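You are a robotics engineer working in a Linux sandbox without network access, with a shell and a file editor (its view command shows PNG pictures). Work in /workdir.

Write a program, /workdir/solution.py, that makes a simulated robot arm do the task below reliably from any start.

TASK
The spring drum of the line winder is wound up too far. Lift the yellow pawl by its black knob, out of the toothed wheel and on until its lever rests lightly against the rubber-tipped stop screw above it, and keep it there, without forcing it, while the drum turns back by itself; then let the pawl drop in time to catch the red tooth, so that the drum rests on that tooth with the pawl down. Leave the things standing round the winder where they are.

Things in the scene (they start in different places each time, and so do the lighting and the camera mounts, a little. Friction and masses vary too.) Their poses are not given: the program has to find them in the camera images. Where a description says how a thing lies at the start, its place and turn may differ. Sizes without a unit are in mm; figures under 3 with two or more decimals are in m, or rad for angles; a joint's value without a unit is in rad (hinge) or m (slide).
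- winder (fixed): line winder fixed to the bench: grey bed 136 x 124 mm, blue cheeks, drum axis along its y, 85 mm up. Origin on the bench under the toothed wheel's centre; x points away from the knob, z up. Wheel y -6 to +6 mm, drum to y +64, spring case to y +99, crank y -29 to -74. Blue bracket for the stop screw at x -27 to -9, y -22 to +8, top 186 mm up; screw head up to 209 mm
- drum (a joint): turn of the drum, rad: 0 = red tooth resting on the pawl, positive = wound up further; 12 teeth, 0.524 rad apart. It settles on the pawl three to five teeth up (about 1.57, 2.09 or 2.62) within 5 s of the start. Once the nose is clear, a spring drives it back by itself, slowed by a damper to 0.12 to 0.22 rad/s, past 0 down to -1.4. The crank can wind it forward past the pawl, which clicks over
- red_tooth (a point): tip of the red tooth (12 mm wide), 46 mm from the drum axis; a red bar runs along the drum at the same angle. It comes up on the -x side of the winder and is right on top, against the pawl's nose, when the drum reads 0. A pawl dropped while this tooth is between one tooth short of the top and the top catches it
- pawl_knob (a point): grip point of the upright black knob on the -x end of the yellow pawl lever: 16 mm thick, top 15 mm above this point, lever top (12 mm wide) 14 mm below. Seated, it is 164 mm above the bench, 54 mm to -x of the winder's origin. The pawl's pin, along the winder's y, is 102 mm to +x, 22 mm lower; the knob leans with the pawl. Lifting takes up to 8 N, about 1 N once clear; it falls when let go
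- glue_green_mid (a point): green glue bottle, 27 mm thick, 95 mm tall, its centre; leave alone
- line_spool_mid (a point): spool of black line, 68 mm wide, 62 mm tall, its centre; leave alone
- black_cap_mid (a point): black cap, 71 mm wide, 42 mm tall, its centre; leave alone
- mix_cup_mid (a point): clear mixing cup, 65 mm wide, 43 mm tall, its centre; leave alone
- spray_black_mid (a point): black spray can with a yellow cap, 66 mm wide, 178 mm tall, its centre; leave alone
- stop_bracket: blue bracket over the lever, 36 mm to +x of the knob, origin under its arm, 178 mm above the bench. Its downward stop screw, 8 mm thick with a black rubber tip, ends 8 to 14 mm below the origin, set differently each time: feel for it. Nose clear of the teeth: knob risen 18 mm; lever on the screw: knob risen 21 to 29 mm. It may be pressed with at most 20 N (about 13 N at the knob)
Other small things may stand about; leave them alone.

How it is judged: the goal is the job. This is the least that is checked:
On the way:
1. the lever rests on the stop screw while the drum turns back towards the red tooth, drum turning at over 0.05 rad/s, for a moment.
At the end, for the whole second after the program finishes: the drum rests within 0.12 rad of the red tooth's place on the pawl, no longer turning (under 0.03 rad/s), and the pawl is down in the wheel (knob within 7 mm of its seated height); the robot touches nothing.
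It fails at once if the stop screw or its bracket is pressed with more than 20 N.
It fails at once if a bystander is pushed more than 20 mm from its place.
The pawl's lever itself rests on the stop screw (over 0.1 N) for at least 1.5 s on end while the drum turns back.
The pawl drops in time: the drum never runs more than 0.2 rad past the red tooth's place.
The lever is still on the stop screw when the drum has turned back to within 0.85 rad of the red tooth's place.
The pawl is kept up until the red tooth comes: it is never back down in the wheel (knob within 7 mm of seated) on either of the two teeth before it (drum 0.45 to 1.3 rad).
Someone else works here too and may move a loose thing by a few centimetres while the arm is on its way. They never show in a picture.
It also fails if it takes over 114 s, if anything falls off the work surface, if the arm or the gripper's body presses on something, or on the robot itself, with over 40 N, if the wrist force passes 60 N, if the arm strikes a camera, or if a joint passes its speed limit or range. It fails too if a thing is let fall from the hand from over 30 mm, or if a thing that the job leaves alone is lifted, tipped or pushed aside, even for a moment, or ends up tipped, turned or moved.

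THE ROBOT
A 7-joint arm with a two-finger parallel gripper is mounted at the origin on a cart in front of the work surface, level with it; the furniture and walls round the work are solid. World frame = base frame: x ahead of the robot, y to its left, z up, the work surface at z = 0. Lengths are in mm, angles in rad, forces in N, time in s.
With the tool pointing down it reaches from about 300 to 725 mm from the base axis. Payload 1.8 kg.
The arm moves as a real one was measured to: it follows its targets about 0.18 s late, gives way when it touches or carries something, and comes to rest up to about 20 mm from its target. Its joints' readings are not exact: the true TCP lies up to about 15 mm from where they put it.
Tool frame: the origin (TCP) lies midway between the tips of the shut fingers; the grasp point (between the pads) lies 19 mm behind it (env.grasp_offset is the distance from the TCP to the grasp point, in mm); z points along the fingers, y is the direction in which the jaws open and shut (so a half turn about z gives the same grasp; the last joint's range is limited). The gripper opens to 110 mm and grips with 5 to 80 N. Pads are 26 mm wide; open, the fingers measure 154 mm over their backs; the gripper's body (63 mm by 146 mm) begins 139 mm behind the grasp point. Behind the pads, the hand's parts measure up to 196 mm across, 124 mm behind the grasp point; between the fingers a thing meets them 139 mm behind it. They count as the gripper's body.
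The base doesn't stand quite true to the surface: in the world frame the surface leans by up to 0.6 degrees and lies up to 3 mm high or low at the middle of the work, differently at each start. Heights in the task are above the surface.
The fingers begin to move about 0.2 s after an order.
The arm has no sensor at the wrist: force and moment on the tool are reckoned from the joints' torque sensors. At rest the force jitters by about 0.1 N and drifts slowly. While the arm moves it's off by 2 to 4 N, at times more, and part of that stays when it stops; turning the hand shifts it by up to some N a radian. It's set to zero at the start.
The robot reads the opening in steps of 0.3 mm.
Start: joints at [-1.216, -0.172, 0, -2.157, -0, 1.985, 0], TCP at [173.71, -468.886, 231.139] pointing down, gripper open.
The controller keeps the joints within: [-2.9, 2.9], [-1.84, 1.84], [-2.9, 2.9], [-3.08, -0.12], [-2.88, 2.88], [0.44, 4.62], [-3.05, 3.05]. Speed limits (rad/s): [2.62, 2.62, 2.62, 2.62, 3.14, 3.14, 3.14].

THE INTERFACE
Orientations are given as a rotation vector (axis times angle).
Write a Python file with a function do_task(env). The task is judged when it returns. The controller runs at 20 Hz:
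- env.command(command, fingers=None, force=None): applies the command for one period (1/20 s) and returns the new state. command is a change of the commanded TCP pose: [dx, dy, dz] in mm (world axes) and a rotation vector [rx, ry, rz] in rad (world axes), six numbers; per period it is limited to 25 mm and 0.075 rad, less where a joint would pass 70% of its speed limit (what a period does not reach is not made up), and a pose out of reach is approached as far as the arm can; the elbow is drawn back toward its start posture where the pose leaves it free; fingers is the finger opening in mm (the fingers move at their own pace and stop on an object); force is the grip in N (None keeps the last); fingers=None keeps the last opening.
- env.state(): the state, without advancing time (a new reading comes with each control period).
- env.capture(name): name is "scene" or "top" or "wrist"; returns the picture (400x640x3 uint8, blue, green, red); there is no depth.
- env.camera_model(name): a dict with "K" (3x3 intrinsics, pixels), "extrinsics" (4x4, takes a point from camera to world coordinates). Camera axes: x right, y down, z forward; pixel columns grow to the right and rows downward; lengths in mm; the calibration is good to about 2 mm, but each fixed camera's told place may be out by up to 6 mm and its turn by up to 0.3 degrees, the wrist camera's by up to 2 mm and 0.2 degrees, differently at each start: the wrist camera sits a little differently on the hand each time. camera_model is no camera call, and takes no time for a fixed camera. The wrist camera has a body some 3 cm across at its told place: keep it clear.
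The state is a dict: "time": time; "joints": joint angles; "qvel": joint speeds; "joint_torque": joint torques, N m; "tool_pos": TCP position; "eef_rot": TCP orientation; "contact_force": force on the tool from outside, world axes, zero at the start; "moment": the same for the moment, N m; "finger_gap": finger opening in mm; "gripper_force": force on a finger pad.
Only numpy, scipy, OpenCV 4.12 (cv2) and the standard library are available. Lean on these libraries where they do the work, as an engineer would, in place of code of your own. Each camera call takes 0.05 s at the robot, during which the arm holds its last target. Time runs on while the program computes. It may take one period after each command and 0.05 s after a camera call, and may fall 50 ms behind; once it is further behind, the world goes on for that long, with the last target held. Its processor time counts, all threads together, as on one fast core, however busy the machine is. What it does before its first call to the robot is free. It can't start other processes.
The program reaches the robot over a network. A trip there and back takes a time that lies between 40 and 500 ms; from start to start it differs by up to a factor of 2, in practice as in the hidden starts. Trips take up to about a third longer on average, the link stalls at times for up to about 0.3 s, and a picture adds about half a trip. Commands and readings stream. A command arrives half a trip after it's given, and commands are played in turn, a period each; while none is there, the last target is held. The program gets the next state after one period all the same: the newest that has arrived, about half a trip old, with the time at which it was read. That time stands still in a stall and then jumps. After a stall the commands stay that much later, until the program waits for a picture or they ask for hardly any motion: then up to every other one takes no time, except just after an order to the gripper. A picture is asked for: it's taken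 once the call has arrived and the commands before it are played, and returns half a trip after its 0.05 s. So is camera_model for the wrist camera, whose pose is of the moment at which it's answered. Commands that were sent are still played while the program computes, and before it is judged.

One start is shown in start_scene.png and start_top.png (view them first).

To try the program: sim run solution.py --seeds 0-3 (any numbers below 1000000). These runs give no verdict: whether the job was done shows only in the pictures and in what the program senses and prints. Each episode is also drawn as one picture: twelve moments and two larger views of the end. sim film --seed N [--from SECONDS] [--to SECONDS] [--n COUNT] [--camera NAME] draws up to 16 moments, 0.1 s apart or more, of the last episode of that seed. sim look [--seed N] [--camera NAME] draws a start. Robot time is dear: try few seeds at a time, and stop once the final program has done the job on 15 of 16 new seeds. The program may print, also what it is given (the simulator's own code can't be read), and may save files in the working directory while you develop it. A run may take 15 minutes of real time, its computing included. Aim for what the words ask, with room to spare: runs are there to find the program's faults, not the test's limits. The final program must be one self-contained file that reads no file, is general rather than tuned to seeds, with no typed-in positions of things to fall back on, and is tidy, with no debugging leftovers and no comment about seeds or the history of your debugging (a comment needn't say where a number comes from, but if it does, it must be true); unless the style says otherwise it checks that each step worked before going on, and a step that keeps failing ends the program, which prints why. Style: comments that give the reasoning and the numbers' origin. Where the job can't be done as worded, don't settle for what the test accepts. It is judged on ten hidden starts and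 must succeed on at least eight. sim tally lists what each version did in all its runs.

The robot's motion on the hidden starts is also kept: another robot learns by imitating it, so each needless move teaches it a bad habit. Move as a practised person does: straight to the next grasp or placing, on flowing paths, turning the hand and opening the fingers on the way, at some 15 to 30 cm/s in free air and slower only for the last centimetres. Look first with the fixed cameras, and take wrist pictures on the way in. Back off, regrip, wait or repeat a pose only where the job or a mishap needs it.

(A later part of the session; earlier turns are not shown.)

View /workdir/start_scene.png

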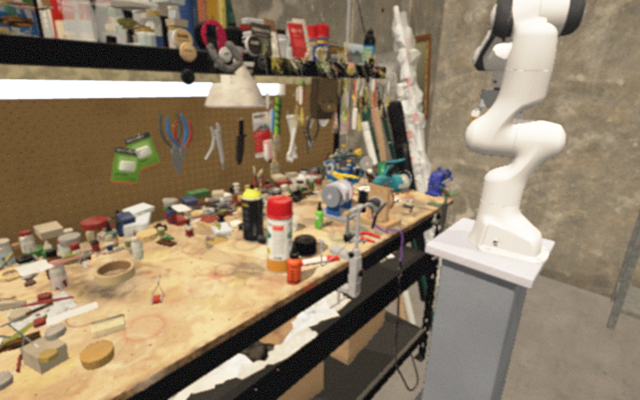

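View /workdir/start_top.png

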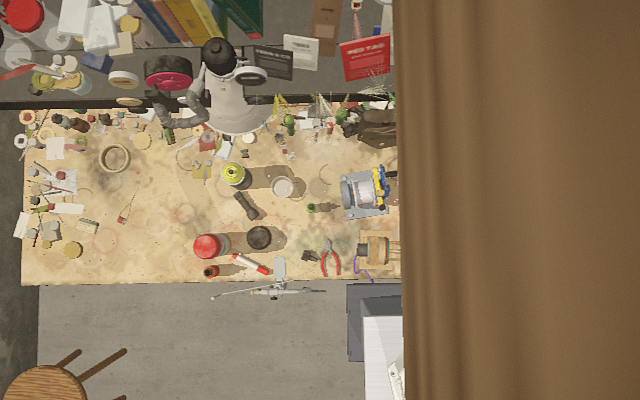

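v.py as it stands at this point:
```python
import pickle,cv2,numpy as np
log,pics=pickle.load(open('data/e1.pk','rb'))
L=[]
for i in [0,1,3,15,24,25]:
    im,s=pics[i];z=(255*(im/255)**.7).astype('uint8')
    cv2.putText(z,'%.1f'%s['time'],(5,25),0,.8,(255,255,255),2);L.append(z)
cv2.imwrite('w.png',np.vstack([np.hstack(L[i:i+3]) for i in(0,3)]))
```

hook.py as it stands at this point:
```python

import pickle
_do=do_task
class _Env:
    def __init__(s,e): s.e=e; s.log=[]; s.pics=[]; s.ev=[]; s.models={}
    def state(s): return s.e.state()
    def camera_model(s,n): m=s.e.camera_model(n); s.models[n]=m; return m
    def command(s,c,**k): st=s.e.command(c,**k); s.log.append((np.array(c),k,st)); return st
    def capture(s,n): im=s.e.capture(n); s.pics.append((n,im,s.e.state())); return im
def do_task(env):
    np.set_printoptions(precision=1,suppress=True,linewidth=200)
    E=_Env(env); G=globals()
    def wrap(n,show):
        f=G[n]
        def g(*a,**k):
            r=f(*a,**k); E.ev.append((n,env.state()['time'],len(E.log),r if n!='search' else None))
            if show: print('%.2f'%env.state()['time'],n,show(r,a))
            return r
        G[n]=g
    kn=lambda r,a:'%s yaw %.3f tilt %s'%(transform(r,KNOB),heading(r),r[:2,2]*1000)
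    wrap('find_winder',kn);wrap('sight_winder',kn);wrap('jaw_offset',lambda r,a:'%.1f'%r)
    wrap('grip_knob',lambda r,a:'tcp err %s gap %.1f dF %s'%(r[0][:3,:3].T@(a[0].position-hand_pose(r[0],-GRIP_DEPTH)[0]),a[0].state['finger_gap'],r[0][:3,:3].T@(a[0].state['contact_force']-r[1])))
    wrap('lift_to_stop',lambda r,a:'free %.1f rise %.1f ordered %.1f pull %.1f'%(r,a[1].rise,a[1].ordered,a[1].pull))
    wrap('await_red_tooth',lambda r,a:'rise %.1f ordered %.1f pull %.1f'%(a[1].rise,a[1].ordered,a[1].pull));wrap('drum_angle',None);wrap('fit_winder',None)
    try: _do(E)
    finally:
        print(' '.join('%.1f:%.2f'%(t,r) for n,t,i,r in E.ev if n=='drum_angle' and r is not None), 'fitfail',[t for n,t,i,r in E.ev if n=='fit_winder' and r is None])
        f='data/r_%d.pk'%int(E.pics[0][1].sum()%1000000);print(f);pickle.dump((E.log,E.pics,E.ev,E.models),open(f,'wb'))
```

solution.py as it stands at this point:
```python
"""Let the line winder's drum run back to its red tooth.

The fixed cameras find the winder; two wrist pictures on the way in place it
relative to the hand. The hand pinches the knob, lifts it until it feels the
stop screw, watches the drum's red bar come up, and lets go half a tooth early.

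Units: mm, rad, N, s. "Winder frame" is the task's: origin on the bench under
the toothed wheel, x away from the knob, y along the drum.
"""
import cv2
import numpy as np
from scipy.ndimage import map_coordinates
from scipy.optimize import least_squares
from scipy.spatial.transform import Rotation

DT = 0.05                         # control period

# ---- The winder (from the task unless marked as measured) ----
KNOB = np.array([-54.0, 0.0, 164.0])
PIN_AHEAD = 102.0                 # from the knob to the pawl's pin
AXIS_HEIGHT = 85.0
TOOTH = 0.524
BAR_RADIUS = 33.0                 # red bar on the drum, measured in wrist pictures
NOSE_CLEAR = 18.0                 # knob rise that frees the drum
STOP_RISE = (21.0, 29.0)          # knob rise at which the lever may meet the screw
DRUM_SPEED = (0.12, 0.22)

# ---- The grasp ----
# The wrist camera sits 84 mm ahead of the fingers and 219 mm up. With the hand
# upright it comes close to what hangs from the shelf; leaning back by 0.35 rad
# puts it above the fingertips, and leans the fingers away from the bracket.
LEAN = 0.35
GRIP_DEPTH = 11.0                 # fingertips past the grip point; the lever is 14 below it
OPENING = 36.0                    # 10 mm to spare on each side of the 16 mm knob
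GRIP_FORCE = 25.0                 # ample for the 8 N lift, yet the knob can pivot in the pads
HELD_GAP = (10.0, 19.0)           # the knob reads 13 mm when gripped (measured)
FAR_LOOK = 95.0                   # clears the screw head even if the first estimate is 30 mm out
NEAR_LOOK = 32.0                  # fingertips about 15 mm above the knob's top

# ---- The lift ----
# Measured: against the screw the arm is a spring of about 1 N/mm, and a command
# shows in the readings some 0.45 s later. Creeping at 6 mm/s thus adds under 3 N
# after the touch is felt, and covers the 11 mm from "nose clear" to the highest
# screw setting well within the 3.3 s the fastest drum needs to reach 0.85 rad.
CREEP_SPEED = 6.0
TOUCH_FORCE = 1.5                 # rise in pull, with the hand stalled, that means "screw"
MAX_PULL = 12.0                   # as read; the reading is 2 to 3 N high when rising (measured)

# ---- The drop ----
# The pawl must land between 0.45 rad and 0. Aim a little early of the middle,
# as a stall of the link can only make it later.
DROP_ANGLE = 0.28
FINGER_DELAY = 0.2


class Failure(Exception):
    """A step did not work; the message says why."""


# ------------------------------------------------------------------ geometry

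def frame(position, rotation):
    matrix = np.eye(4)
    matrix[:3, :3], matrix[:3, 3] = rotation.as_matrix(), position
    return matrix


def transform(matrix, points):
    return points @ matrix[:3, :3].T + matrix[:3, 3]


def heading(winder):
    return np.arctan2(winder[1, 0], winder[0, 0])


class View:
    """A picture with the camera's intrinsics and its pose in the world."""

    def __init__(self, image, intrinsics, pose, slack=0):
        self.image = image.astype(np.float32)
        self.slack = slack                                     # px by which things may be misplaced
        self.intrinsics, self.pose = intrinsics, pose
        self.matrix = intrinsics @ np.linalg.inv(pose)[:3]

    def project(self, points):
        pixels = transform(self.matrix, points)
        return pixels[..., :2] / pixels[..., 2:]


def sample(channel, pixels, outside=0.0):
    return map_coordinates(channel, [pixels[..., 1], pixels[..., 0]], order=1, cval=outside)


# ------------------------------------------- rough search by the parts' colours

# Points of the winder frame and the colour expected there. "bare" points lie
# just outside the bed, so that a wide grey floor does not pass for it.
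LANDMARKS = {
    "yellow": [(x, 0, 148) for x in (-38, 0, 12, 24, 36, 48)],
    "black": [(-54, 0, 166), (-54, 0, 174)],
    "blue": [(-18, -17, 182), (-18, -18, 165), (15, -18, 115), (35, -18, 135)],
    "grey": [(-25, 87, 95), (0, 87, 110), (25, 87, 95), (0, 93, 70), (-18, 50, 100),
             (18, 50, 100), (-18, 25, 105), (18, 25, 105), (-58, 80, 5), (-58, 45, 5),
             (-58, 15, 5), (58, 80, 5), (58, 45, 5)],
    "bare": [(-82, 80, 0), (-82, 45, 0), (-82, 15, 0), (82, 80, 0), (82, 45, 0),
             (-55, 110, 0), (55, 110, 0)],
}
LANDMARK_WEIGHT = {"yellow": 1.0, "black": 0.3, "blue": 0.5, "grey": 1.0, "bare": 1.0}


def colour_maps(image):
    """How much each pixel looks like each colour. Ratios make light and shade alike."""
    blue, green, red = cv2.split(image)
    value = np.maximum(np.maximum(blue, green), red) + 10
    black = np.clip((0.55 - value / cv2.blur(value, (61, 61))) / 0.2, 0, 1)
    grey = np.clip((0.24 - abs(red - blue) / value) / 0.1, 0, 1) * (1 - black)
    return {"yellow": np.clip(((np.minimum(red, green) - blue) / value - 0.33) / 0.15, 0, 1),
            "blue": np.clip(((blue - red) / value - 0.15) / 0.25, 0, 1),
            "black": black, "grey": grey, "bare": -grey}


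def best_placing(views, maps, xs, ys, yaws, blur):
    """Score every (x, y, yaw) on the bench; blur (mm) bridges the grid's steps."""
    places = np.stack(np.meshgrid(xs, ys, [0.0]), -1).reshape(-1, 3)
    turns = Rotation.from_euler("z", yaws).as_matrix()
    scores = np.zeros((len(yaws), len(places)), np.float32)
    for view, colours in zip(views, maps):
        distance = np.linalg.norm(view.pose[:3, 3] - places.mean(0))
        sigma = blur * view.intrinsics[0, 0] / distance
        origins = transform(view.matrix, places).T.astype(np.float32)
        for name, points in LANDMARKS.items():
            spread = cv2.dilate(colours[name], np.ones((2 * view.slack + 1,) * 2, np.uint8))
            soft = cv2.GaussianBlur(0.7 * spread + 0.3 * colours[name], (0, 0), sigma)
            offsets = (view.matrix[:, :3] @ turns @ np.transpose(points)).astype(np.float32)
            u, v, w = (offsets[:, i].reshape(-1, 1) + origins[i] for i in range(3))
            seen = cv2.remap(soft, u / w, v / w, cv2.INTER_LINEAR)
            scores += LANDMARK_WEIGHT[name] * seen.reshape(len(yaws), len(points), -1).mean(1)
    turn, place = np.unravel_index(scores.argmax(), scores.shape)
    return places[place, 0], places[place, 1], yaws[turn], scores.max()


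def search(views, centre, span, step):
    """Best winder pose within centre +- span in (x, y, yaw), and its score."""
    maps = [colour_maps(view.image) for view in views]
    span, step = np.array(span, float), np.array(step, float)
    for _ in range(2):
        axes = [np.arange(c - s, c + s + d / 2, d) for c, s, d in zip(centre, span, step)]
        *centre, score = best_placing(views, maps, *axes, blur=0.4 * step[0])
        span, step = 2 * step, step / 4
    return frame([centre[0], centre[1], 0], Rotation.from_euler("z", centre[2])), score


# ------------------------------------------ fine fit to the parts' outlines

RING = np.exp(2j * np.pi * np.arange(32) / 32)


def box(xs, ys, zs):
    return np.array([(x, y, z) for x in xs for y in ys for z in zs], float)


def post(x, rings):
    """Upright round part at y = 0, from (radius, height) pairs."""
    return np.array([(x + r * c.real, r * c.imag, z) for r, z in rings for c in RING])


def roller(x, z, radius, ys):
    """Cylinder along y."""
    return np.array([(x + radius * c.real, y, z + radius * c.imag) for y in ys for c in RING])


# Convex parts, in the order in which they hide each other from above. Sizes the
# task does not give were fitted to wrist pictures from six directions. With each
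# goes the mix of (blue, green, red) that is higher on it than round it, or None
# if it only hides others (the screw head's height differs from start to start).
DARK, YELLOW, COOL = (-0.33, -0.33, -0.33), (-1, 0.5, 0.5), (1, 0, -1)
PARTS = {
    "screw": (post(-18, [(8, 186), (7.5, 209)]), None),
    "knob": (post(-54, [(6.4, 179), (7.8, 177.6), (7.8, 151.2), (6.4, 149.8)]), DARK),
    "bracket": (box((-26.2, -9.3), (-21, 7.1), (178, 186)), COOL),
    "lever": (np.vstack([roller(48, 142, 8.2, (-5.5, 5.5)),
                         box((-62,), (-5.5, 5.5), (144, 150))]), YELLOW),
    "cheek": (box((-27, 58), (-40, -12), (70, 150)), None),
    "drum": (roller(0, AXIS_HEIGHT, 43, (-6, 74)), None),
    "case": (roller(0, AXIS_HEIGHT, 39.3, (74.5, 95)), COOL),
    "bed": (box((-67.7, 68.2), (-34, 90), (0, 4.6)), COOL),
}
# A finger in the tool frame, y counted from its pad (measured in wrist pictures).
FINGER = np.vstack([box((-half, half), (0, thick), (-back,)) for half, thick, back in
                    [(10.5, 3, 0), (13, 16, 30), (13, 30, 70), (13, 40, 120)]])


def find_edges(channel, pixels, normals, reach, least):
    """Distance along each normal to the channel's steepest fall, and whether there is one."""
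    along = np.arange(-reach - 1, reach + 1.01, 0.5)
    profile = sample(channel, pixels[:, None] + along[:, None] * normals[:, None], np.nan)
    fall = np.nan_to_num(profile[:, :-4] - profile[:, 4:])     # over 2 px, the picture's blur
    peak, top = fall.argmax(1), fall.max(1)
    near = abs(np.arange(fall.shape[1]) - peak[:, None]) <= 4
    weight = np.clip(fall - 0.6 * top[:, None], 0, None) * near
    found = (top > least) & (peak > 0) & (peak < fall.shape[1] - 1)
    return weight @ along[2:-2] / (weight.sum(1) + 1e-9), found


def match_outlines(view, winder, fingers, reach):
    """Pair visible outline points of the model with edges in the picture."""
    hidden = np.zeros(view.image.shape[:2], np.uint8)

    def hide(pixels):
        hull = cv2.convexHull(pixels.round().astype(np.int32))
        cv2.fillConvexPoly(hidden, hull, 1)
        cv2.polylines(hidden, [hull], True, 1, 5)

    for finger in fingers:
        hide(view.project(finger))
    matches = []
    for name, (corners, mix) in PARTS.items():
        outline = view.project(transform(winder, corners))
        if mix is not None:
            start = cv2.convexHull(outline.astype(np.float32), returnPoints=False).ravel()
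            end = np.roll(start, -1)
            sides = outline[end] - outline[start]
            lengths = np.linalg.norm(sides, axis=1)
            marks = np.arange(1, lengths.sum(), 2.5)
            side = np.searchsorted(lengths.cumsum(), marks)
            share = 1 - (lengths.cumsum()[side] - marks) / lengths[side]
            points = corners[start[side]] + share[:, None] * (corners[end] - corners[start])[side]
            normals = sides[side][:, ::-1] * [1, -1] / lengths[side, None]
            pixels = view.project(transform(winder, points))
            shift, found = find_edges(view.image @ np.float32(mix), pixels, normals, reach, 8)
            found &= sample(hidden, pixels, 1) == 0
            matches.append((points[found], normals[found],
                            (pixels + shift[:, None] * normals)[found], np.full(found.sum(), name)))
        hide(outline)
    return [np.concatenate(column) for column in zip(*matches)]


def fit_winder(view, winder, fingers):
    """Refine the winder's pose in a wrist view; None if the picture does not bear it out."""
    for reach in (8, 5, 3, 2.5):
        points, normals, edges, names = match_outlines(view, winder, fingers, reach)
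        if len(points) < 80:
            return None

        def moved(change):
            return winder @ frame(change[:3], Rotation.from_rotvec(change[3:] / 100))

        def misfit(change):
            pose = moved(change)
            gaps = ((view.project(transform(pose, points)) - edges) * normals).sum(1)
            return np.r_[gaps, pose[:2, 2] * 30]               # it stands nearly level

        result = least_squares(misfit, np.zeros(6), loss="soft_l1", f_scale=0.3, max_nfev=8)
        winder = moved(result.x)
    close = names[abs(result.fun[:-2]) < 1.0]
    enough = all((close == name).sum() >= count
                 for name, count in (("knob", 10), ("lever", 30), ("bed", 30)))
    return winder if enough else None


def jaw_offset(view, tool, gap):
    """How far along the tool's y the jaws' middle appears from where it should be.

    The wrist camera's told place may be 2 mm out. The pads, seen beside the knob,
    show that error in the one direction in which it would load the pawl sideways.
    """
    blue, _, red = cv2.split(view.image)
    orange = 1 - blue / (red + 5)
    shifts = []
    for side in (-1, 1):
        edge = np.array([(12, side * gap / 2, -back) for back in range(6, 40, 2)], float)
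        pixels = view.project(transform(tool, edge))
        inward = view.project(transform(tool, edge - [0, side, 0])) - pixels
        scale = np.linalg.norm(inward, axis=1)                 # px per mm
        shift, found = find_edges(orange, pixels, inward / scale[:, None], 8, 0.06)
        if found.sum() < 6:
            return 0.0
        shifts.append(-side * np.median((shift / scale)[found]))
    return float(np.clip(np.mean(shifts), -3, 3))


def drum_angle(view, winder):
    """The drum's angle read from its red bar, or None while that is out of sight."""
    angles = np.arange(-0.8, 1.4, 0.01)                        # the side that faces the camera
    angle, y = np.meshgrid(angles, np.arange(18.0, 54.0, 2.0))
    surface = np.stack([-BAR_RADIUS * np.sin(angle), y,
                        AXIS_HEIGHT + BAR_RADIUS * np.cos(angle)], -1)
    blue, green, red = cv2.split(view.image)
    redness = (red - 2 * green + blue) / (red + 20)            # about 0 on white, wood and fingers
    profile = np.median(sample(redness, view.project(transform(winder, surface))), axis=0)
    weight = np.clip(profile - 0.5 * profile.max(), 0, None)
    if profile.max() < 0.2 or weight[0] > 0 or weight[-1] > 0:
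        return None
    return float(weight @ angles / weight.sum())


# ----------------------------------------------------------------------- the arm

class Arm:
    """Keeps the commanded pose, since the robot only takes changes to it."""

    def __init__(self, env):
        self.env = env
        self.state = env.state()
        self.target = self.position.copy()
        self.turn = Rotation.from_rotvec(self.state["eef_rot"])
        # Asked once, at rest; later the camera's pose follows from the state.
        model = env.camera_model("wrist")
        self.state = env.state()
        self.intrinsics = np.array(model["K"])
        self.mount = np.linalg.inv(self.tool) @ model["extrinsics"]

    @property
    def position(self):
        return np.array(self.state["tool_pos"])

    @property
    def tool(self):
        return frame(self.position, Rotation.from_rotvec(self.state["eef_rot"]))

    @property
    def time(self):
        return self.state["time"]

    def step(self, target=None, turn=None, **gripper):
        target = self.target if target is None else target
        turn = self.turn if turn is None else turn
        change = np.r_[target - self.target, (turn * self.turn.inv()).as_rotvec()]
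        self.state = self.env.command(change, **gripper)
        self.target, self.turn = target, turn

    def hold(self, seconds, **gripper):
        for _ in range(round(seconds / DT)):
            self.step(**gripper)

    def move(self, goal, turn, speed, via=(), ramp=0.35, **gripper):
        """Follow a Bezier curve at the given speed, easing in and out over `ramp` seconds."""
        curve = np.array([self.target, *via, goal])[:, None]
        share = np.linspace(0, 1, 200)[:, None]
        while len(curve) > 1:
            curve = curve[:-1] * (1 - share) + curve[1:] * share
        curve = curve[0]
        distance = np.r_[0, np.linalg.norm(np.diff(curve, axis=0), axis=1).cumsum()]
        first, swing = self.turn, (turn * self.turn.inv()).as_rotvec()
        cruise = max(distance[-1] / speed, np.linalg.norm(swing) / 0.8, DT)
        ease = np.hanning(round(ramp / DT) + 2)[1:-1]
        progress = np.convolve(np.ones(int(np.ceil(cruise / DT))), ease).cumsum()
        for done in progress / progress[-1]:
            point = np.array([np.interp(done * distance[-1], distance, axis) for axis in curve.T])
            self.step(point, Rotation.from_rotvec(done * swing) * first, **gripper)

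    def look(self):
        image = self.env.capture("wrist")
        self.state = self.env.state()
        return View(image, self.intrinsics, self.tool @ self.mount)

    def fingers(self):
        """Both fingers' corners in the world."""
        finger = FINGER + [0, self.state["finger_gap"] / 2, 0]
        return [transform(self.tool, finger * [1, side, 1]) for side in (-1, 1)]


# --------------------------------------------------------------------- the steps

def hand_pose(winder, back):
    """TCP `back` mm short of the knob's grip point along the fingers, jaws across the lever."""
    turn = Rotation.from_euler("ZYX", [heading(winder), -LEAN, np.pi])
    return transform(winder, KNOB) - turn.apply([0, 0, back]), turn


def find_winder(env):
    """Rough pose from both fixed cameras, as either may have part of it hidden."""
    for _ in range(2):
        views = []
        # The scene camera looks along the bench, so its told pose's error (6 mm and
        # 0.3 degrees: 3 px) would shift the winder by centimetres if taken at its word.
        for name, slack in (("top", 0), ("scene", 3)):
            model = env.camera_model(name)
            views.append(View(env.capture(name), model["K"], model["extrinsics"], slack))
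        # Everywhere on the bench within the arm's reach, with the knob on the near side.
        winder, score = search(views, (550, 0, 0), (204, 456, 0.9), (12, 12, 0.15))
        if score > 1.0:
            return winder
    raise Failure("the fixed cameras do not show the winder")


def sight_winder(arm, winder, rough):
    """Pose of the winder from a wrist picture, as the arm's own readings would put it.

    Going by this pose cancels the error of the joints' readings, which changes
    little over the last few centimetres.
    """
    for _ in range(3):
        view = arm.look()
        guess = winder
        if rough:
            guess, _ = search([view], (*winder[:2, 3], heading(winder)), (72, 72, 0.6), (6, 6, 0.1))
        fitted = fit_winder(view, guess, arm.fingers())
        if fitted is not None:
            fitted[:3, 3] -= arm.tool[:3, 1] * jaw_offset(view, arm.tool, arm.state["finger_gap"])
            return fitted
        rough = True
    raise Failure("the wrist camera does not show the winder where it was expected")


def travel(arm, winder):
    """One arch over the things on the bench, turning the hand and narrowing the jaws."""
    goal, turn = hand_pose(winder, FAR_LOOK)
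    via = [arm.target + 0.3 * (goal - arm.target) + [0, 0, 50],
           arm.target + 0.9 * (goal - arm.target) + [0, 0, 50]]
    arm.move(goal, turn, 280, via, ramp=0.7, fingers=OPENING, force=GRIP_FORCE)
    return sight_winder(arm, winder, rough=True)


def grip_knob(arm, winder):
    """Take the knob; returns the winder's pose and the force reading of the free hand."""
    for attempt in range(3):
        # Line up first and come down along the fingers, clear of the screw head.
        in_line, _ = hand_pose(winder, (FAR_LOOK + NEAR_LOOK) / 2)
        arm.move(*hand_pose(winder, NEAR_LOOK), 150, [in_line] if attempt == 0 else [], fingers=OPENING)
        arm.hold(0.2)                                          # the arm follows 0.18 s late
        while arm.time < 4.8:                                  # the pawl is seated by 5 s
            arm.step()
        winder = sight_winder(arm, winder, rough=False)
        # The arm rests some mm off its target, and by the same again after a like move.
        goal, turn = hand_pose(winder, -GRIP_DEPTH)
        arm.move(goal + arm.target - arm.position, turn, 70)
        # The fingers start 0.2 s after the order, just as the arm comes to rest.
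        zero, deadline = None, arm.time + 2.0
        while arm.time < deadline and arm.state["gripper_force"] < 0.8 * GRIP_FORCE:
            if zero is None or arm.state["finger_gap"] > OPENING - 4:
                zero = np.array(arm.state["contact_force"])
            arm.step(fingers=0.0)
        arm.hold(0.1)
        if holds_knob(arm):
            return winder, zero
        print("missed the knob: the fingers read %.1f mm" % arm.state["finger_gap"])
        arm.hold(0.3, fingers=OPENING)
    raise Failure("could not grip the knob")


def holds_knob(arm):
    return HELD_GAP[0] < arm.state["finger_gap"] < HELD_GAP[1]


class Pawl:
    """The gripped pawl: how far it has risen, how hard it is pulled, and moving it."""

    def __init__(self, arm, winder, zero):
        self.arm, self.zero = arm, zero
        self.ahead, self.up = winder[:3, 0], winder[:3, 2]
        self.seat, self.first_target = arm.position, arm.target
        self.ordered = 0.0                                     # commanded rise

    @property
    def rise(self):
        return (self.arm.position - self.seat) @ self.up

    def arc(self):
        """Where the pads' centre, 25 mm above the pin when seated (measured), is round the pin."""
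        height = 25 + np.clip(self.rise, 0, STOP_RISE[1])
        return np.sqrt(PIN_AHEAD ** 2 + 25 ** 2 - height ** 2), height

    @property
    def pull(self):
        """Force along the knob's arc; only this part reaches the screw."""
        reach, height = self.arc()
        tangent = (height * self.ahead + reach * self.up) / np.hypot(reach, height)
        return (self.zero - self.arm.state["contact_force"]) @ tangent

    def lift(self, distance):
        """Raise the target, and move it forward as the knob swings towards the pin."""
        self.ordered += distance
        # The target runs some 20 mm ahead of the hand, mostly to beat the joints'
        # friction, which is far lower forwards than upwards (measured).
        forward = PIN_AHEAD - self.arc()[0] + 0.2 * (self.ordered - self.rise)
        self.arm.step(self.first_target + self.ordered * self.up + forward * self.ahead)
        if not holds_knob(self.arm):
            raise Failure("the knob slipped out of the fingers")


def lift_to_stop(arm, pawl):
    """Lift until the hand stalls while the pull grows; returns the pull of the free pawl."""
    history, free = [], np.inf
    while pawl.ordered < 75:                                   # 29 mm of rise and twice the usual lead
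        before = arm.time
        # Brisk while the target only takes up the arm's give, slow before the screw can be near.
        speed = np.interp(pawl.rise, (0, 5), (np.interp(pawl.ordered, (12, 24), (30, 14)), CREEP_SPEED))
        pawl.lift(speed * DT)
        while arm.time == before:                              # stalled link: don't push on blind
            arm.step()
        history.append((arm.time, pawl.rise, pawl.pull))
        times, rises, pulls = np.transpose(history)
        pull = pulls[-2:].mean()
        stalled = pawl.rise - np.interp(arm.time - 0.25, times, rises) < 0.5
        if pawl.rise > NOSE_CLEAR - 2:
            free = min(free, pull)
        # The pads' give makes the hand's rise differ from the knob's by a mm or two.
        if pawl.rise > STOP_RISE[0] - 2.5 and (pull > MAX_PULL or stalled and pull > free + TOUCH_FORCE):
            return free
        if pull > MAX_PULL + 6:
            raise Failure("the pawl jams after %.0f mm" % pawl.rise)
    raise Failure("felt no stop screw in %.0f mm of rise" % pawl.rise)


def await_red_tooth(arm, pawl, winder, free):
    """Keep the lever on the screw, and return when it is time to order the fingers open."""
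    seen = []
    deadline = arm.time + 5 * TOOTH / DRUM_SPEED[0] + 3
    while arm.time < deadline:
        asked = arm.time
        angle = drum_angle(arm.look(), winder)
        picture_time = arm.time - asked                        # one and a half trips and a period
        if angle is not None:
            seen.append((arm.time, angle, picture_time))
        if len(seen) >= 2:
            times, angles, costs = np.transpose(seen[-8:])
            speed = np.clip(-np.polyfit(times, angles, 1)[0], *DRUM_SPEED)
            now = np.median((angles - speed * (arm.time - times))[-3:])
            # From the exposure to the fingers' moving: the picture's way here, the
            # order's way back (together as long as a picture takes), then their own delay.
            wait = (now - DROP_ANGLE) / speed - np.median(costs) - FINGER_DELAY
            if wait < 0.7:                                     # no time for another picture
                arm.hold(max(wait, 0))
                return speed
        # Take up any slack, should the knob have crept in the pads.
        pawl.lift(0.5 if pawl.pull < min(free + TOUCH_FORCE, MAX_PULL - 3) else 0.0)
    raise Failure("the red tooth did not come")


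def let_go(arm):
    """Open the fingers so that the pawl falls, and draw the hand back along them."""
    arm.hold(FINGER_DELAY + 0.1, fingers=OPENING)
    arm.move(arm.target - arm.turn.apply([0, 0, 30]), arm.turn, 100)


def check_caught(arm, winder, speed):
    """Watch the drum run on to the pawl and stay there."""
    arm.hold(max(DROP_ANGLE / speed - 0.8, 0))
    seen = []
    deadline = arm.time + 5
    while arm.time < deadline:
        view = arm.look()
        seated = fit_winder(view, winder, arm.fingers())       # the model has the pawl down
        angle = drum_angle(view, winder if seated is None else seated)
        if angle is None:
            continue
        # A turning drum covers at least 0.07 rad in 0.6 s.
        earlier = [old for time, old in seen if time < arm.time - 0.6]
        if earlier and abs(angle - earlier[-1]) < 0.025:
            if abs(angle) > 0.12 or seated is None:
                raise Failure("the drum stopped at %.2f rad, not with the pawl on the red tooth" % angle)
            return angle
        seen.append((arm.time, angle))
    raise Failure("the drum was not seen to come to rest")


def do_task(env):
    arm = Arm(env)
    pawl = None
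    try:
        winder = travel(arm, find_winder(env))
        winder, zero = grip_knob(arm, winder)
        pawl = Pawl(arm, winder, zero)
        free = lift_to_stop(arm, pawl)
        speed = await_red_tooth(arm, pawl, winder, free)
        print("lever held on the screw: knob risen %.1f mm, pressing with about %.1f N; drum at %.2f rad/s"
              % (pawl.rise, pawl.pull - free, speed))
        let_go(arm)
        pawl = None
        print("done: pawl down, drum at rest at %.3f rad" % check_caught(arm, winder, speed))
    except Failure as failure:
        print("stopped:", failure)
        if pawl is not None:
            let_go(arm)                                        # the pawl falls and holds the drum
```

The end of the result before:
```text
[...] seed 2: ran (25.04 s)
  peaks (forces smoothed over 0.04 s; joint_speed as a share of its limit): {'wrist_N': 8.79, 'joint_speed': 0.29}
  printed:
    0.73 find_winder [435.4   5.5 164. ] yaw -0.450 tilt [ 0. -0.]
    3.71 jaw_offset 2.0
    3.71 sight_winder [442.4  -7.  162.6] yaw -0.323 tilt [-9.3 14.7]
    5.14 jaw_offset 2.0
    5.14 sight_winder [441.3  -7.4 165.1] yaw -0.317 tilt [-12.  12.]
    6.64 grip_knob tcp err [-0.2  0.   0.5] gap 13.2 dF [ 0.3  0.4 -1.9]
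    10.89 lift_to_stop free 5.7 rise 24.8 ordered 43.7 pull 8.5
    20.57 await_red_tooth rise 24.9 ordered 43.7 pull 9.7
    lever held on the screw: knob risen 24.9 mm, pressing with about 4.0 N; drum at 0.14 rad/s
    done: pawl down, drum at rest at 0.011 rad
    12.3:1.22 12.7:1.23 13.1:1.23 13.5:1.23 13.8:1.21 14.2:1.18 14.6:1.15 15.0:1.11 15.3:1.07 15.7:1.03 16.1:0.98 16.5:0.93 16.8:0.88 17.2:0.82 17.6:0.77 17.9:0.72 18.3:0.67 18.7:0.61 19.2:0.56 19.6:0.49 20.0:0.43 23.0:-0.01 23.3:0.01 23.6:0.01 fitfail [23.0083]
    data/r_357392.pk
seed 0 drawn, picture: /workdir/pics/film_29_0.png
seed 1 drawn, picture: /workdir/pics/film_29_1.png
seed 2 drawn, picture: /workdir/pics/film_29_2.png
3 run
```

```bash
cd /workdir; cat > plot.py <<'E'
import pickle,sys,numpy as np,cv2
from solution import *
P=[]
for f in sys.argv[1:]:
    log,pics,ev,_=pickle.load(open(f,'rb'));E={e[0]:e for e in ev};W,z=E['grip_knob'][3];i0=E['grip_knob'][2];i1=E['lift_to_stop'][2]
    c=np.cumsum([l[0][:3] for l in log],0);im=np.full((400,640,3),255,np.uint8);t0=log[i0][2]['time']
    S=[l[2] for l in log[i0-15:i1+6]];t=np.array([s['time'] for s in S])-t0;Rw=W[:3,:3]
    p=(np.array([s['tool_pos'] for s in S])-log[i0][2]['tool_pos'])@Rw;F=(z-np.array([s['contact_force'] for s in S]))@Rw
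    for v in range(0,50,10):cv2.line(im,(0,340-7*v),(640,340-7*v),(220,)*3)
    for v in range(7):cv2.line(im,(80+80*v,0),(80+80*v,400),(220,)*3)
    for y,col in((p[:,2],(0,0,0)),((c[i0-15:i1+6]-c[i0])[:,2],(150,150,150)),(F[:,2]*4,(255,160,0)),(F[:,0]*4,(0,160,0)),((F[:,2]*.88+F[:,0]*.47)*4,(0,0,255))):
        cv2.polylines(im,[np.c_[80+80*t,340-7*y].astype(np.int32)],False,col,1,cv2.LINE_AA)
    cv2.putText(im,f+' grid: 1s,10mm,2.5N',(5,20),0,.5,(0,0,0));P.append(im)
while len(P)%3:P.append(P[0]*0)
cv2.imwrite('s.png',np.vstack([np.hstack(P[i:i+3]) for i in range(0,len(P),3)]))
E
python3 plot.py data/r_176273.pk data/r_490443.pk data/r_357392.pk
cat > v.py <<'E'
import pickle,sys,numpy as np,cv2
R=[]
for f in sys.argv[1:]:
    log,pics,ev,_=pickle.load(open(f,'rb'));E={e[0]:e for e in ev};k=sum(p[2]['time']<=E['await_red_tooth'][1] for p in pics)
    R.append(np.hstack([cv2.resize(pics[i][1][30:290,200:420],None,fx=1.7,fy=1.7,interpolation=cv2.INTER_CUBIC) for i in(2,3,4,k-1,-1)]))
cv2.imwrite('w.png',np.vstack(R))
E
python3 v.py data/r_176273.pk data/r_490443.pk data/r_357392.pk
```

View /workdir/s.png

View /workdir/w.png

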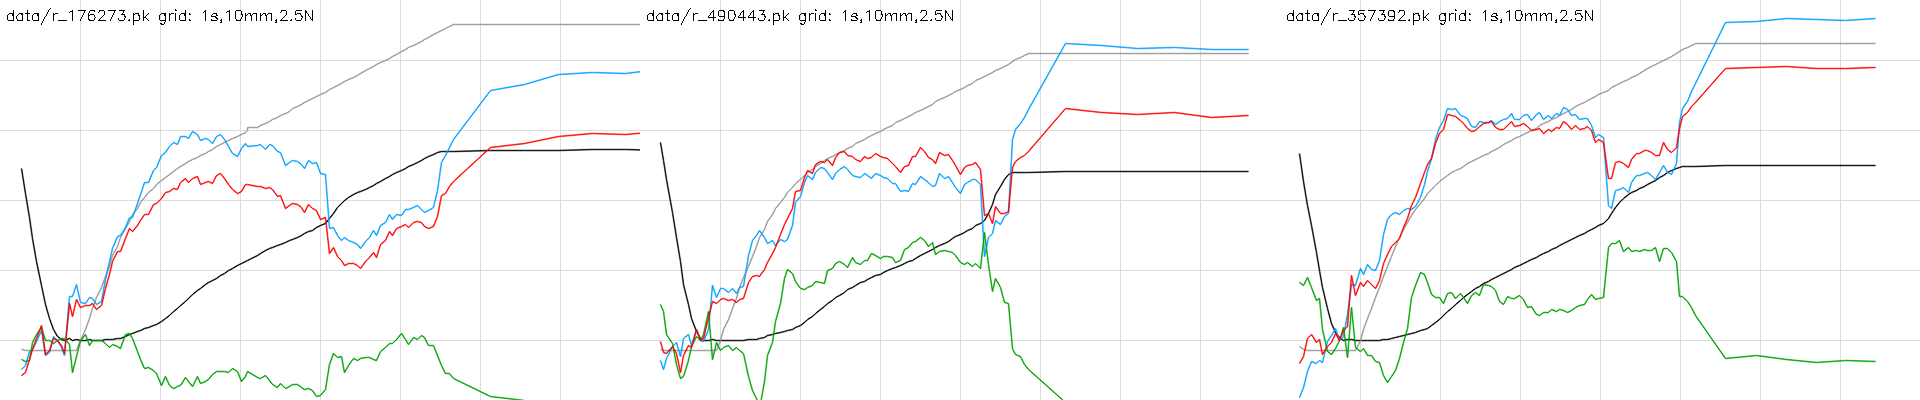

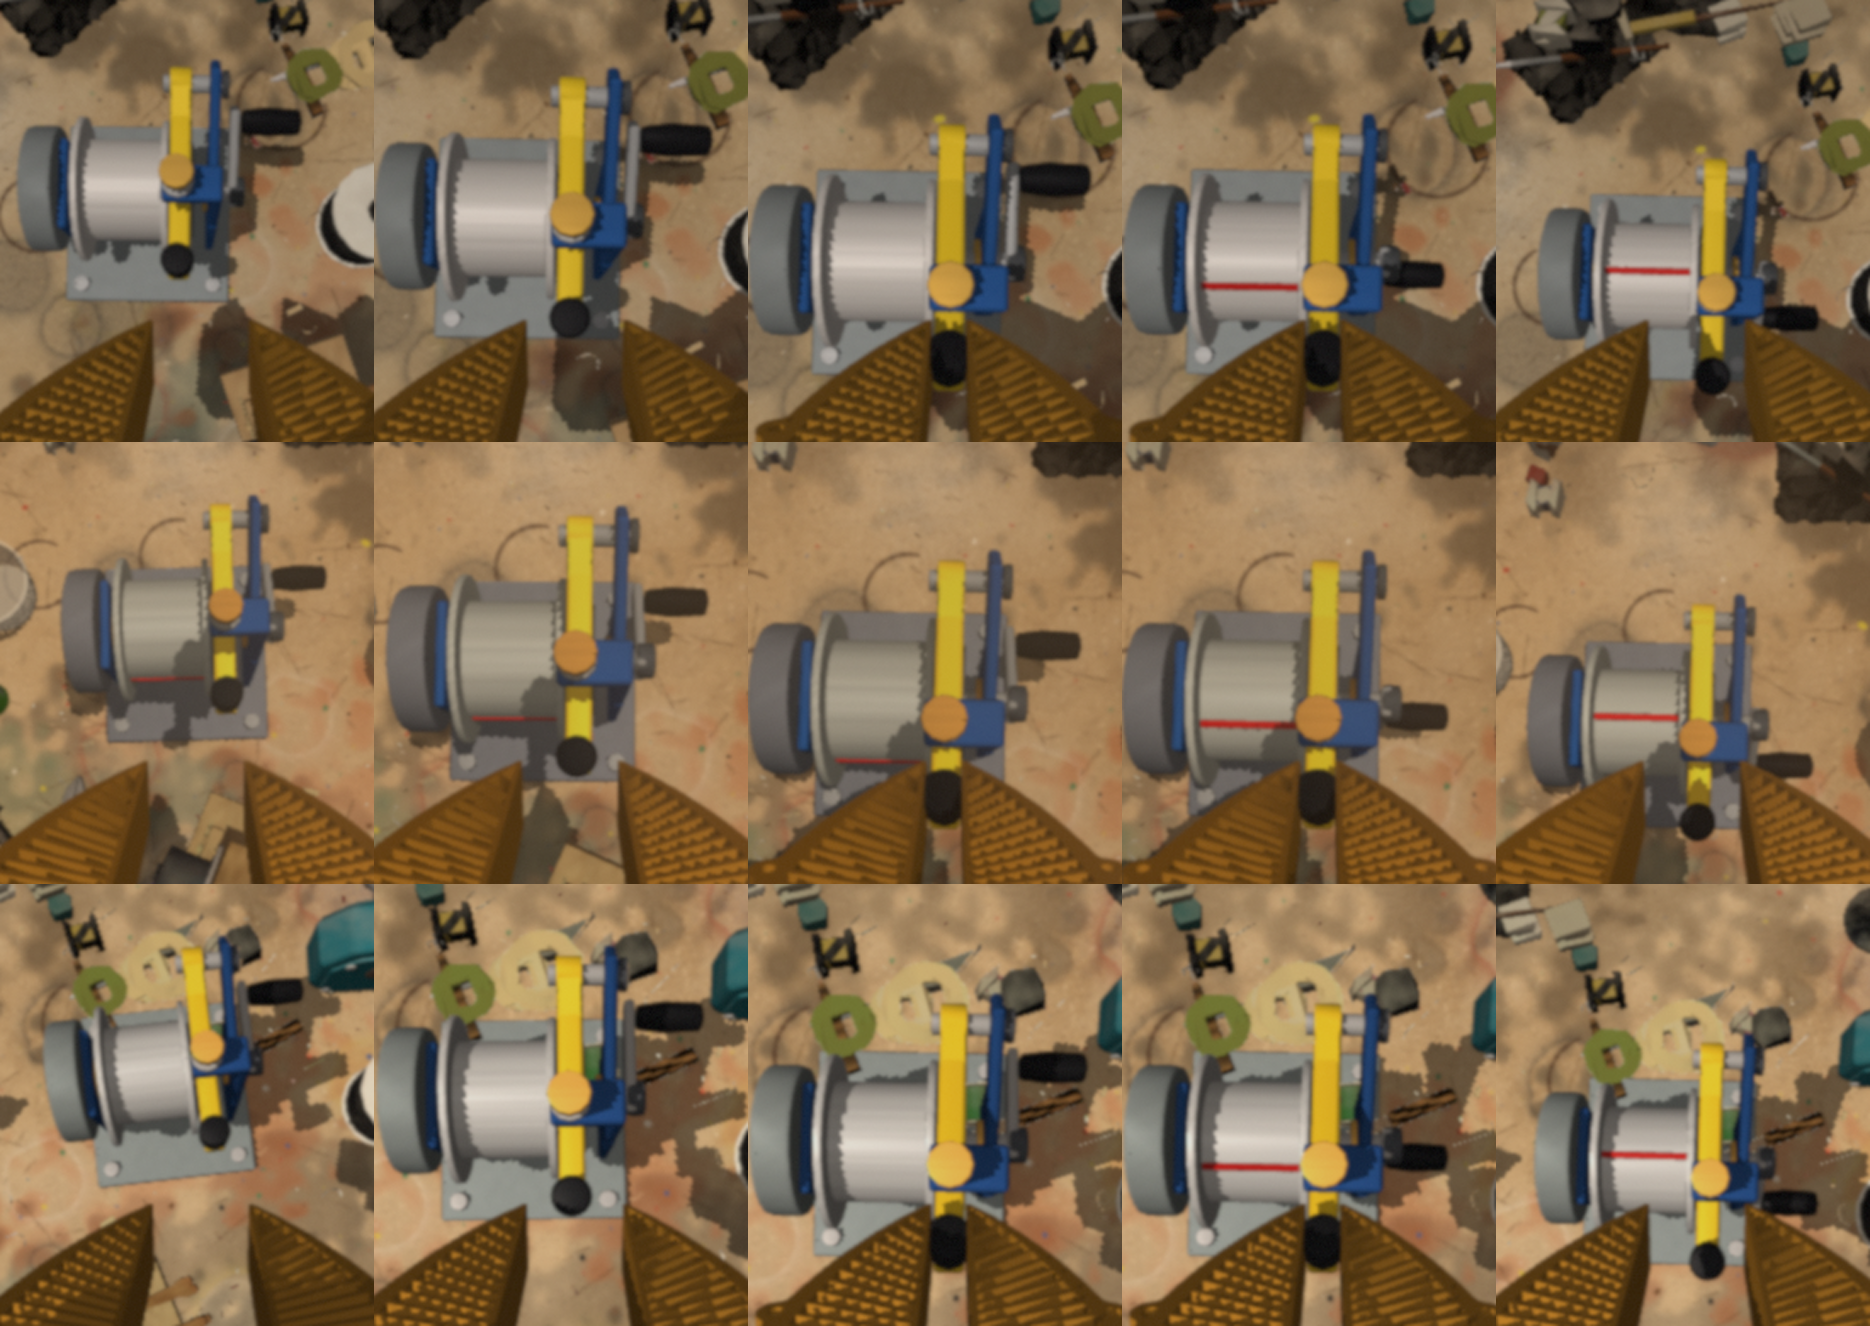

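```bash
cd /workdir; python3 - <<'E'
s=open('solution.py').read()
def rep(a,b):
    global s
    assert a in s,a
    s=s.replace(a,b)
rep('''    """A step did not work; the message says why."""
''','''    """A step did not work; the message says why."""


class Slipped(Failure):
    """The knob left the fingers; the pawl has fallen back and holds the drum."""
''')
rep('''    for attempt in range(3):
        # Line up first and come down along the fingers, clear of the screw head.
        in_line, _ = hand_pose(winder, (FAR_LOOK + NEAR_LOOK) / 2)
        arm.move(*hand_pose(winder, NEAR_LOOK), 150, [in_line] if attempt == 0 else [], fingers=OPENING)
''','''    for _ in range(3):
        # Line up early and arrive along the fingers, clear of the screw head.
        goal, turn = hand_pose(winder, NEAR_LOOK)
        axis = turn.apply([0, 0, 1])
        in_line = goal + 0.5 * axis * (axis @ (arm.target - goal))
        arm.move(goal, turn, 150, [in_line], fingers=OPENING)
''')
a=s.index('class Pawl:');b=s.index('def let_go')
s=s[:a]+'''class Pawl:
    """The gripped pawl: how far it has risen, how hard it is pulled, and moving it."""

    def __init__(self, arm, winder, zero):
        self.arm, self.zero = arm, zero
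        self.ahead, self.up = winder[:3, 0], winder[:3, 2]
        self.seat, self.first_target = arm.position, arm.target
        self.ordered = 0.0                                     # commanded rise
        self.history = []                                      # (time, rise, pull)

    @property
    def rise(self):
        return (self.arm.position - self.seat) @ self.up

    def arc(self):
        """How far behind and above the pin the pads hold the knob."""
        height = HOLD_ABOVE_PIN + np.clip(self.rise, 0, STOP_RISE[1])
        return np.sqrt(PIN_AHEAD ** 2 + HOLD_ABOVE_PIN ** 2 - height ** 2), height

    @property
    def pull(self):
        """Force along the knob's arc; only this part reaches the screw."""
        reach, height = self.arc()
        tangent = (height * self.ahead + reach * self.up) / np.hypot(reach, height)
        return (self.zero - self.arm.state["contact_force"]) @ tangent

    @property
    def press(self):
        """Pull over that of the last 3 mm of travel.

        The force reading's error changes with the direction of motion, so the
        pawl swinging free just below the screw is the only fair zero.
        """
        _, rises, pulls = np.transpose(self.history)
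        return pulls[-2:].mean() - pulls[rises > self.rise - 3].min()

    def on_screw(self):
        # The pads' give makes the hand's rise differ from the knob's by a mm or two.
        if self.rise < STOP_RISE[0] - 2.5:
            return False
        times, rises, _ = np.transpose(self.history)
        stalled = self.rise - np.interp(self.arm.time - 0.25, times, rises) < 0.5
        return self.pull > MAX_PULL or (stalled and self.press > TOUCH_FORCE)

    def feel(self):
        if not holds_knob(self.arm):
            raise Slipped("the knob slipped out of the fingers")
        self.history.append((self.arm.time, self.rise, self.pull))

    def lift(self, distance):
        """Raise the target, and move it forward as the knob swings towards the pin."""
        self.ordered += distance
        # The target runs some 20 mm ahead of the hand, mostly to beat the joints'
        # friction, which is far lower forwards than upwards (measured).
        forward = PIN_AHEAD - self.arc()[0] + 0.2 * (self.ordered - self.rise)
        before = self.arm.time
        self.arm.step(self.first_target + self.ordered * self.up + forward * self.ahead)
        while self.arm.time == before:                         # stalled link: don't push on blind
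            self.arm.step()


def lift_to_stop(pawl):
    """Lift until the hand stalls while the pull grows; does nothing if it is there already."""
    pawl.feel()
    while not pawl.on_screw():
        if pawl.pull > MAX_PULL + 6:
            raise Failure("the pawl jams after %.0f mm" % pawl.rise)
        if pawl.ordered > STOP_RISE[1] + 45:                   # over twice the usual lead
            raise Failure("felt no stop screw in %.0f mm of rise" % pawl.rise)
        # Brisk while the target only takes up the arm's give, slow before the screw can be near.
        brisk = np.interp(pawl.ordered, (12, 24), (30, 14))
        pawl.lift(np.interp(pawl.rise, (0, 8), (brisk, CREEP_SPEED)) * DT)
        pawl.feel()


def await_red_tooth(arm, pawl, winder):
    """Keep the lever on the screw; returns the drum's speed when it is time to let go."""
    seen = []
    deadline = arm.time + 5 * TOOTH / DRUM_SPEED[0] + 3        # five teeth at the slowest
    while arm.time < deadline:
        asked = arm.time
        angle = drum_angle(arm.look(), winder)
        # Further round, the bar is on the drum's skyline and its angle can't be told.
        if angle is not None and angle < 1.1:
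            seen.append((arm.time, angle, arm.time - asked))
        if len(seen) >= 2:
            times, angles, costs = np.transpose(seen[-8:])
            speed = np.clip(-np.polyfit(times, angles, 1)[0], *DRUM_SPEED)
            now = np.median((angles - speed * (arm.time - times))[-3:])
            # From the exposure to the fingers' moving: the picture's way here and the
            # order's way back (together about as long as a picture takes), then their delay.
            picture = np.median(costs)
            wait = (now - DROP_ANGLE) / speed - picture - FINGER_DELAY
            if wait < picture + 0.3:                           # another picture might stall too long
                arm.hold(max(wait, 0))
                return speed
        lift_to_stop(pawl)                                     # only acts if the contact was lost
    raise Failure("the red tooth did not come")


def run_drum_back(arm, winder):
    """Grip, lift, wait and let go; returns the winder's pose and the drum's speed."""
    for tries_left in (2, 1, 0):
        winder, zero = grip_knob(arm, winder)
        pawl = Pawl(arm, winder, zero)
        try:
            lift_to_stop(pawl)
            speed = await_red_tooth(arm, pawl, winder)
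            print("lever held on the screw: knob risen %.1f mm, pressed with about %.1f N; "
                  "drum at %.2f rad/s" % (pawl.rise, pawl.press, speed))
            return winder, speed
        except Slipped as slip:
            if not tries_left:
                raise
            print(slip, "- gripping again")
        finally:
            let_go(arm)                                        # whatever happened, the pawl must fall


'''+s[b:]
a=s.index('def do_task')
s=s[:a]+'''def do_task(env):
    arm = Arm(env)
    try:
        winder = travel(arm, find_winder(env))
        winder, speed = run_drum_back(arm, winder)
        print("done: pawl down, drum at rest at %.3f rad" % check_caught(arm, winder, speed))
    except Failure as failure:
        print("stopped:", failure)
'''
rep('''NOSE_CLEAR = 18.0                 # knob rise that frees the drum
''','')
rep('''FAR_LOOK = 95.0                   # clears the screw head even if the first estimate is 30 mm out
''','''HOLD_ABOVE_PIN = 25.0             # the pads' hold on the seated knob (from the hand's measured arc)
FAR_LOOK = 95.0                   # fingertips 40 mm above the screw head, wherever that turns out to be
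''')
rep('covers the 11 mm from "nose clear" to the highest\n# screw setting well','covers the 11 mm from nose clear (18 mm) to the\n# highest screw setting well')
rep('the reading is 2 to 3 N high when rising','the reading is 2 to 5 N high when rising')
open('solution.py','w').write(s)
h=open('hook.py').read()
h=h.replace("""wrap('lift_to_stop',lambda r,a:'free %.1f rise %.1f ordered %.1f pull %.1f'%(r,a[1].rise,a[1].ordered,a[1].pull))""","""l0=G['lift_to_stop']
    def l1(p):
        o=p.ordered; l0(p)
        if p.ordered!=o:
            E.ev.append(('lift_to_stop',p.arm.time,len(E.log),None)); H=np.array(p.history)
            print('%.2f lift rise %.1f ordered %.1f pull %.1f press %.1f; since 17mm %.2f s'%(p.arm.time,p.rise,p.ordered,p.pull,p.press,p.arm.time-H[H[:,1]>17][0,0]))
    G['lift_to_stop']=l1""")
open('hook.py','w').write(h)
E
cat > off3.py <<'E'
import pickle,sys,numpy as np,cv2,solution
from solution import *
np.set_printoptions(precision=1,suppress=True,linewidth=200)
for f in sys.argv[1:]:
    log,pics,ev,M=pickle.load(open(f,'rb'));E={e[0]:e for e in ev};W=E['grip_knob'][3][0]
    mount=frame([83.57,4.42,-219.41],Rotation.from_matrix([[0.0004,-0.9671,-0.2545],[1,.0003,.0005],[-.0004,-.2545,.9671]]))
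    for n,im,s in pics[2:4]+[p for p in pics if p[2]['time']>E['await_red_tooth'][1]]:
        T=frame(s['tool_pos'],Rotation.from_rotvec(s['eef_rot']));fg=FINGER+[0,s['finger_gap']/2,0];F=[transform(T,fg*[1,k,1]) for k in(-1,1)]
        v=View(im,M['wrist']['K'],T@mount);w=fit_winder(v,W,F);ok=w is not None
        p,nr,e,nm=match_outlines(v,w if ok else W,F,2.5);r=((v.project(transform(w if ok else W,p))-e)*nr).sum(1)
        print(f,'%.1f'%s['time'],ok,(transform(w,KNOB)-transform(W,KNOB)) if ok else '',{str(k):(int((abs(r[nm==k])<1).sum()),int((nm==k).sum())) for k in np.unique(nm)})
E
python3 off3.py data/r_*.pk
```

```text
data/r_176273.pk 4.4 True [ 1.7  0.1 -2.7] {'bed': (61, 61), 'bracket': (17, 22), 'case': (42, 42), 'knob': (25, 25), 'lever': (59, 59)}
data/r_176273.pk 5.8 True [-0.5 -1.4  0. ] {'bed': (35, 35), 'bracket': (27, 30), 'case': (49, 49), 'knob': (29, 29), 'lever': (78, 78)}
data/r_176273.pk 26.3 True [ 0.7 -3.4 -0.9] {'bed': (36, 36), 'bracket': (17, 19), 'case': (44, 44), 'knob': (23, 26), 'lever': (74, 74)}
data/r_176273.pk 26.7 True [ 0.7 -3.4 -0.7] {'bed': (36, 36), 'bracket': (17, 19), 'case': (44, 44), 'knob': (22, 25), 'lever': (75, 75)}
data/r_176273.pk 27.2 True [ 0.7 -3.5 -0.7] {'bed': (36, 36), 'bracket': (18, 21), 'case': (44, 44), 'knob': (22, 25), 'lever': (74, 74)}
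data/r_357392.pk 3.7 True [ 0.2 -1.4 -2.4] {'bed': (60, 60), 'bracket': (17, 20), 'case': (40, 40), 'knob': (25, 25), 'lever': (56, 56)}
data/r_357392.pk 5.1 True [-0.6 -1.9  0. ] {'bed': (36, 37), 'bracket': (28, 29), 'case': (47, 48), 'knob': (29, 29), 'lever': (77, 77)}
data/r_357392.pk 23.0 False  {'bed': (17, 31), 'bracket': (2, 9), 'case': (1, 10), 'knob': (2, 6), 'lever': (5, 5)}
data/r_357392.pk 23.3 True [-0.1 -4.  -2.1] {'bed': (30, 30), 'bracket': (15, 17), 'case': (44, 44), 'knob': (27, 27), 'lever': (75, 75)}
data/r_357392.pk 23.6 True [-0.1 -4.  -2. ] {'bed': (30, 30), 'bracket': (15, 17), 'case': (44, 44), 'knob': (26, 27), 'lever': (75, 75)}
data/r_490443.pk 4.5 True [ 2.   2.  -2.6] {'bed': (63, 63), 'bracket': (15, 23), 'case': (41, 41), 'knob': (25, 25), 'lever': (56, 56)}
data/r_490443.pk 5.9 True [ 0.3 -0.8 -0. ] {'bed': (32, 32), 'bracket': (23, 31), 'case': (48, 48), 'knob': (29, 29), 'lever': (77, 77)}
data/r_490443.pk 21.1 True [ 1.4 -2.3  0.3] {'bed': (34, 34), 'bracket': (19, 21), 'case': (44, 44), 'knob': (27, 27), 'lever': (74, 74)}
data/r_490443.pk 21.6 True [ 1.4 -2.3  0.4] {'bed': (34, 34), 'bracket': (20, 21), 'case': (44, 44), 'knob': (27, 27), 'lever': (74, 74)}
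data/r_490443.pk 22.0 True [ 1.4 -2.3  0.3] {'bed': (34, 34), 'bracket': (19, 21), 'case': (44, 44), 'knob': (27, 27), 'lever': (74, 74)}
```

```bash
cd /workdir; cat > off4.py <<'E'
exec(open('off3.py').read().split('for f in')[0])
log,pics,ev,M=pickle.load(open('data/r_357392.pk','rb'));E={e[0]:e for e in ev};W=E['grip_knob'][3][0]
mount=frame([83.57,4.42,-219.41],Rotation.from_matrix([[0.0004,-0.9671,-0.2545],[1,.0003,.0005],[-.0004,-.2545,.9671]]))
L=[]
for n,im,s in pics[-3:]:
    print(s['time'],s['tool_pos'],s['qvel'])
    T=frame(s['tool_pos'],Rotation.from_rotvec(s['eef_rot']));v=View(im,M['wrist']['K'],T@mount);z=cv2.resize(im[80:300,200:420],None,fx=3,fy=3)
    for k in PARTS: cv2.polylines(z,[cv2.convexHull(((v.project(transform(W,PARTS[k][0]))-(200,80)+.5)*3).astype(np.int32))],True,(0,255,0),1)
    L.append(z)
print([(round(l[2]['time'],2),l[2]['tool_pos'][2].round(1)) for l in log[-30:]])
cv2.imwrite('w.png',np.hstack(L))
E
python3 off4.py
```

View /workdir/w.png

```text
23.0083 [456.2  -9.7 226. ] [ 0. -0. -0. -0.  0. -0.  0.]
23.3333 [456.2  -9.6 226. ] [ 0. -0.  0. -0.  0. -0.  0.]
23.65 [456.2  -9.6 226. ] [-0. -0.  0. -0. -0.  0.  0.]
[(21.23, np.float64(193.6)), (21.27, np.float64(195.0)), (21.32, np.float64(195.9)), (21.38, np.float64(196.8)), (21.43, np.float64(198.2)), (21.48, np.float64(199.9)), (21.53, np.float64(203.5)), (21.57, np.float64(206.0)), (21.63, np.float64(211.6)), (21.68, np.float64(215.2)), (21.73, np.float64(219.0)), (21.77, np.float64(221.9)), (21.82, np.float64(224.0)), (21.88, np.float64(225.3)), (21.93, np.float64(226.0)), (21.98, np.float64(226.2)), (22.02, np.float64(226.1)), (22.07, np.float64(226.1)), (22.12, np.float64(226.1)), (22.18, np.float64(226.1)), (22.23, np.float64(226.1)), (22.27, np.float64(226.1)), (22.32, np.float64(226.1)), (22.38, np.float64(226.0)), (22.43, np.float64(226.1)), (22.48, np.float64(226.0)), (22.52, np.float64(226.0)), (22.57, np.float64(226.0)), (22.62, np.float64(226.0)), (22.68, np.float64(226.0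))]
```

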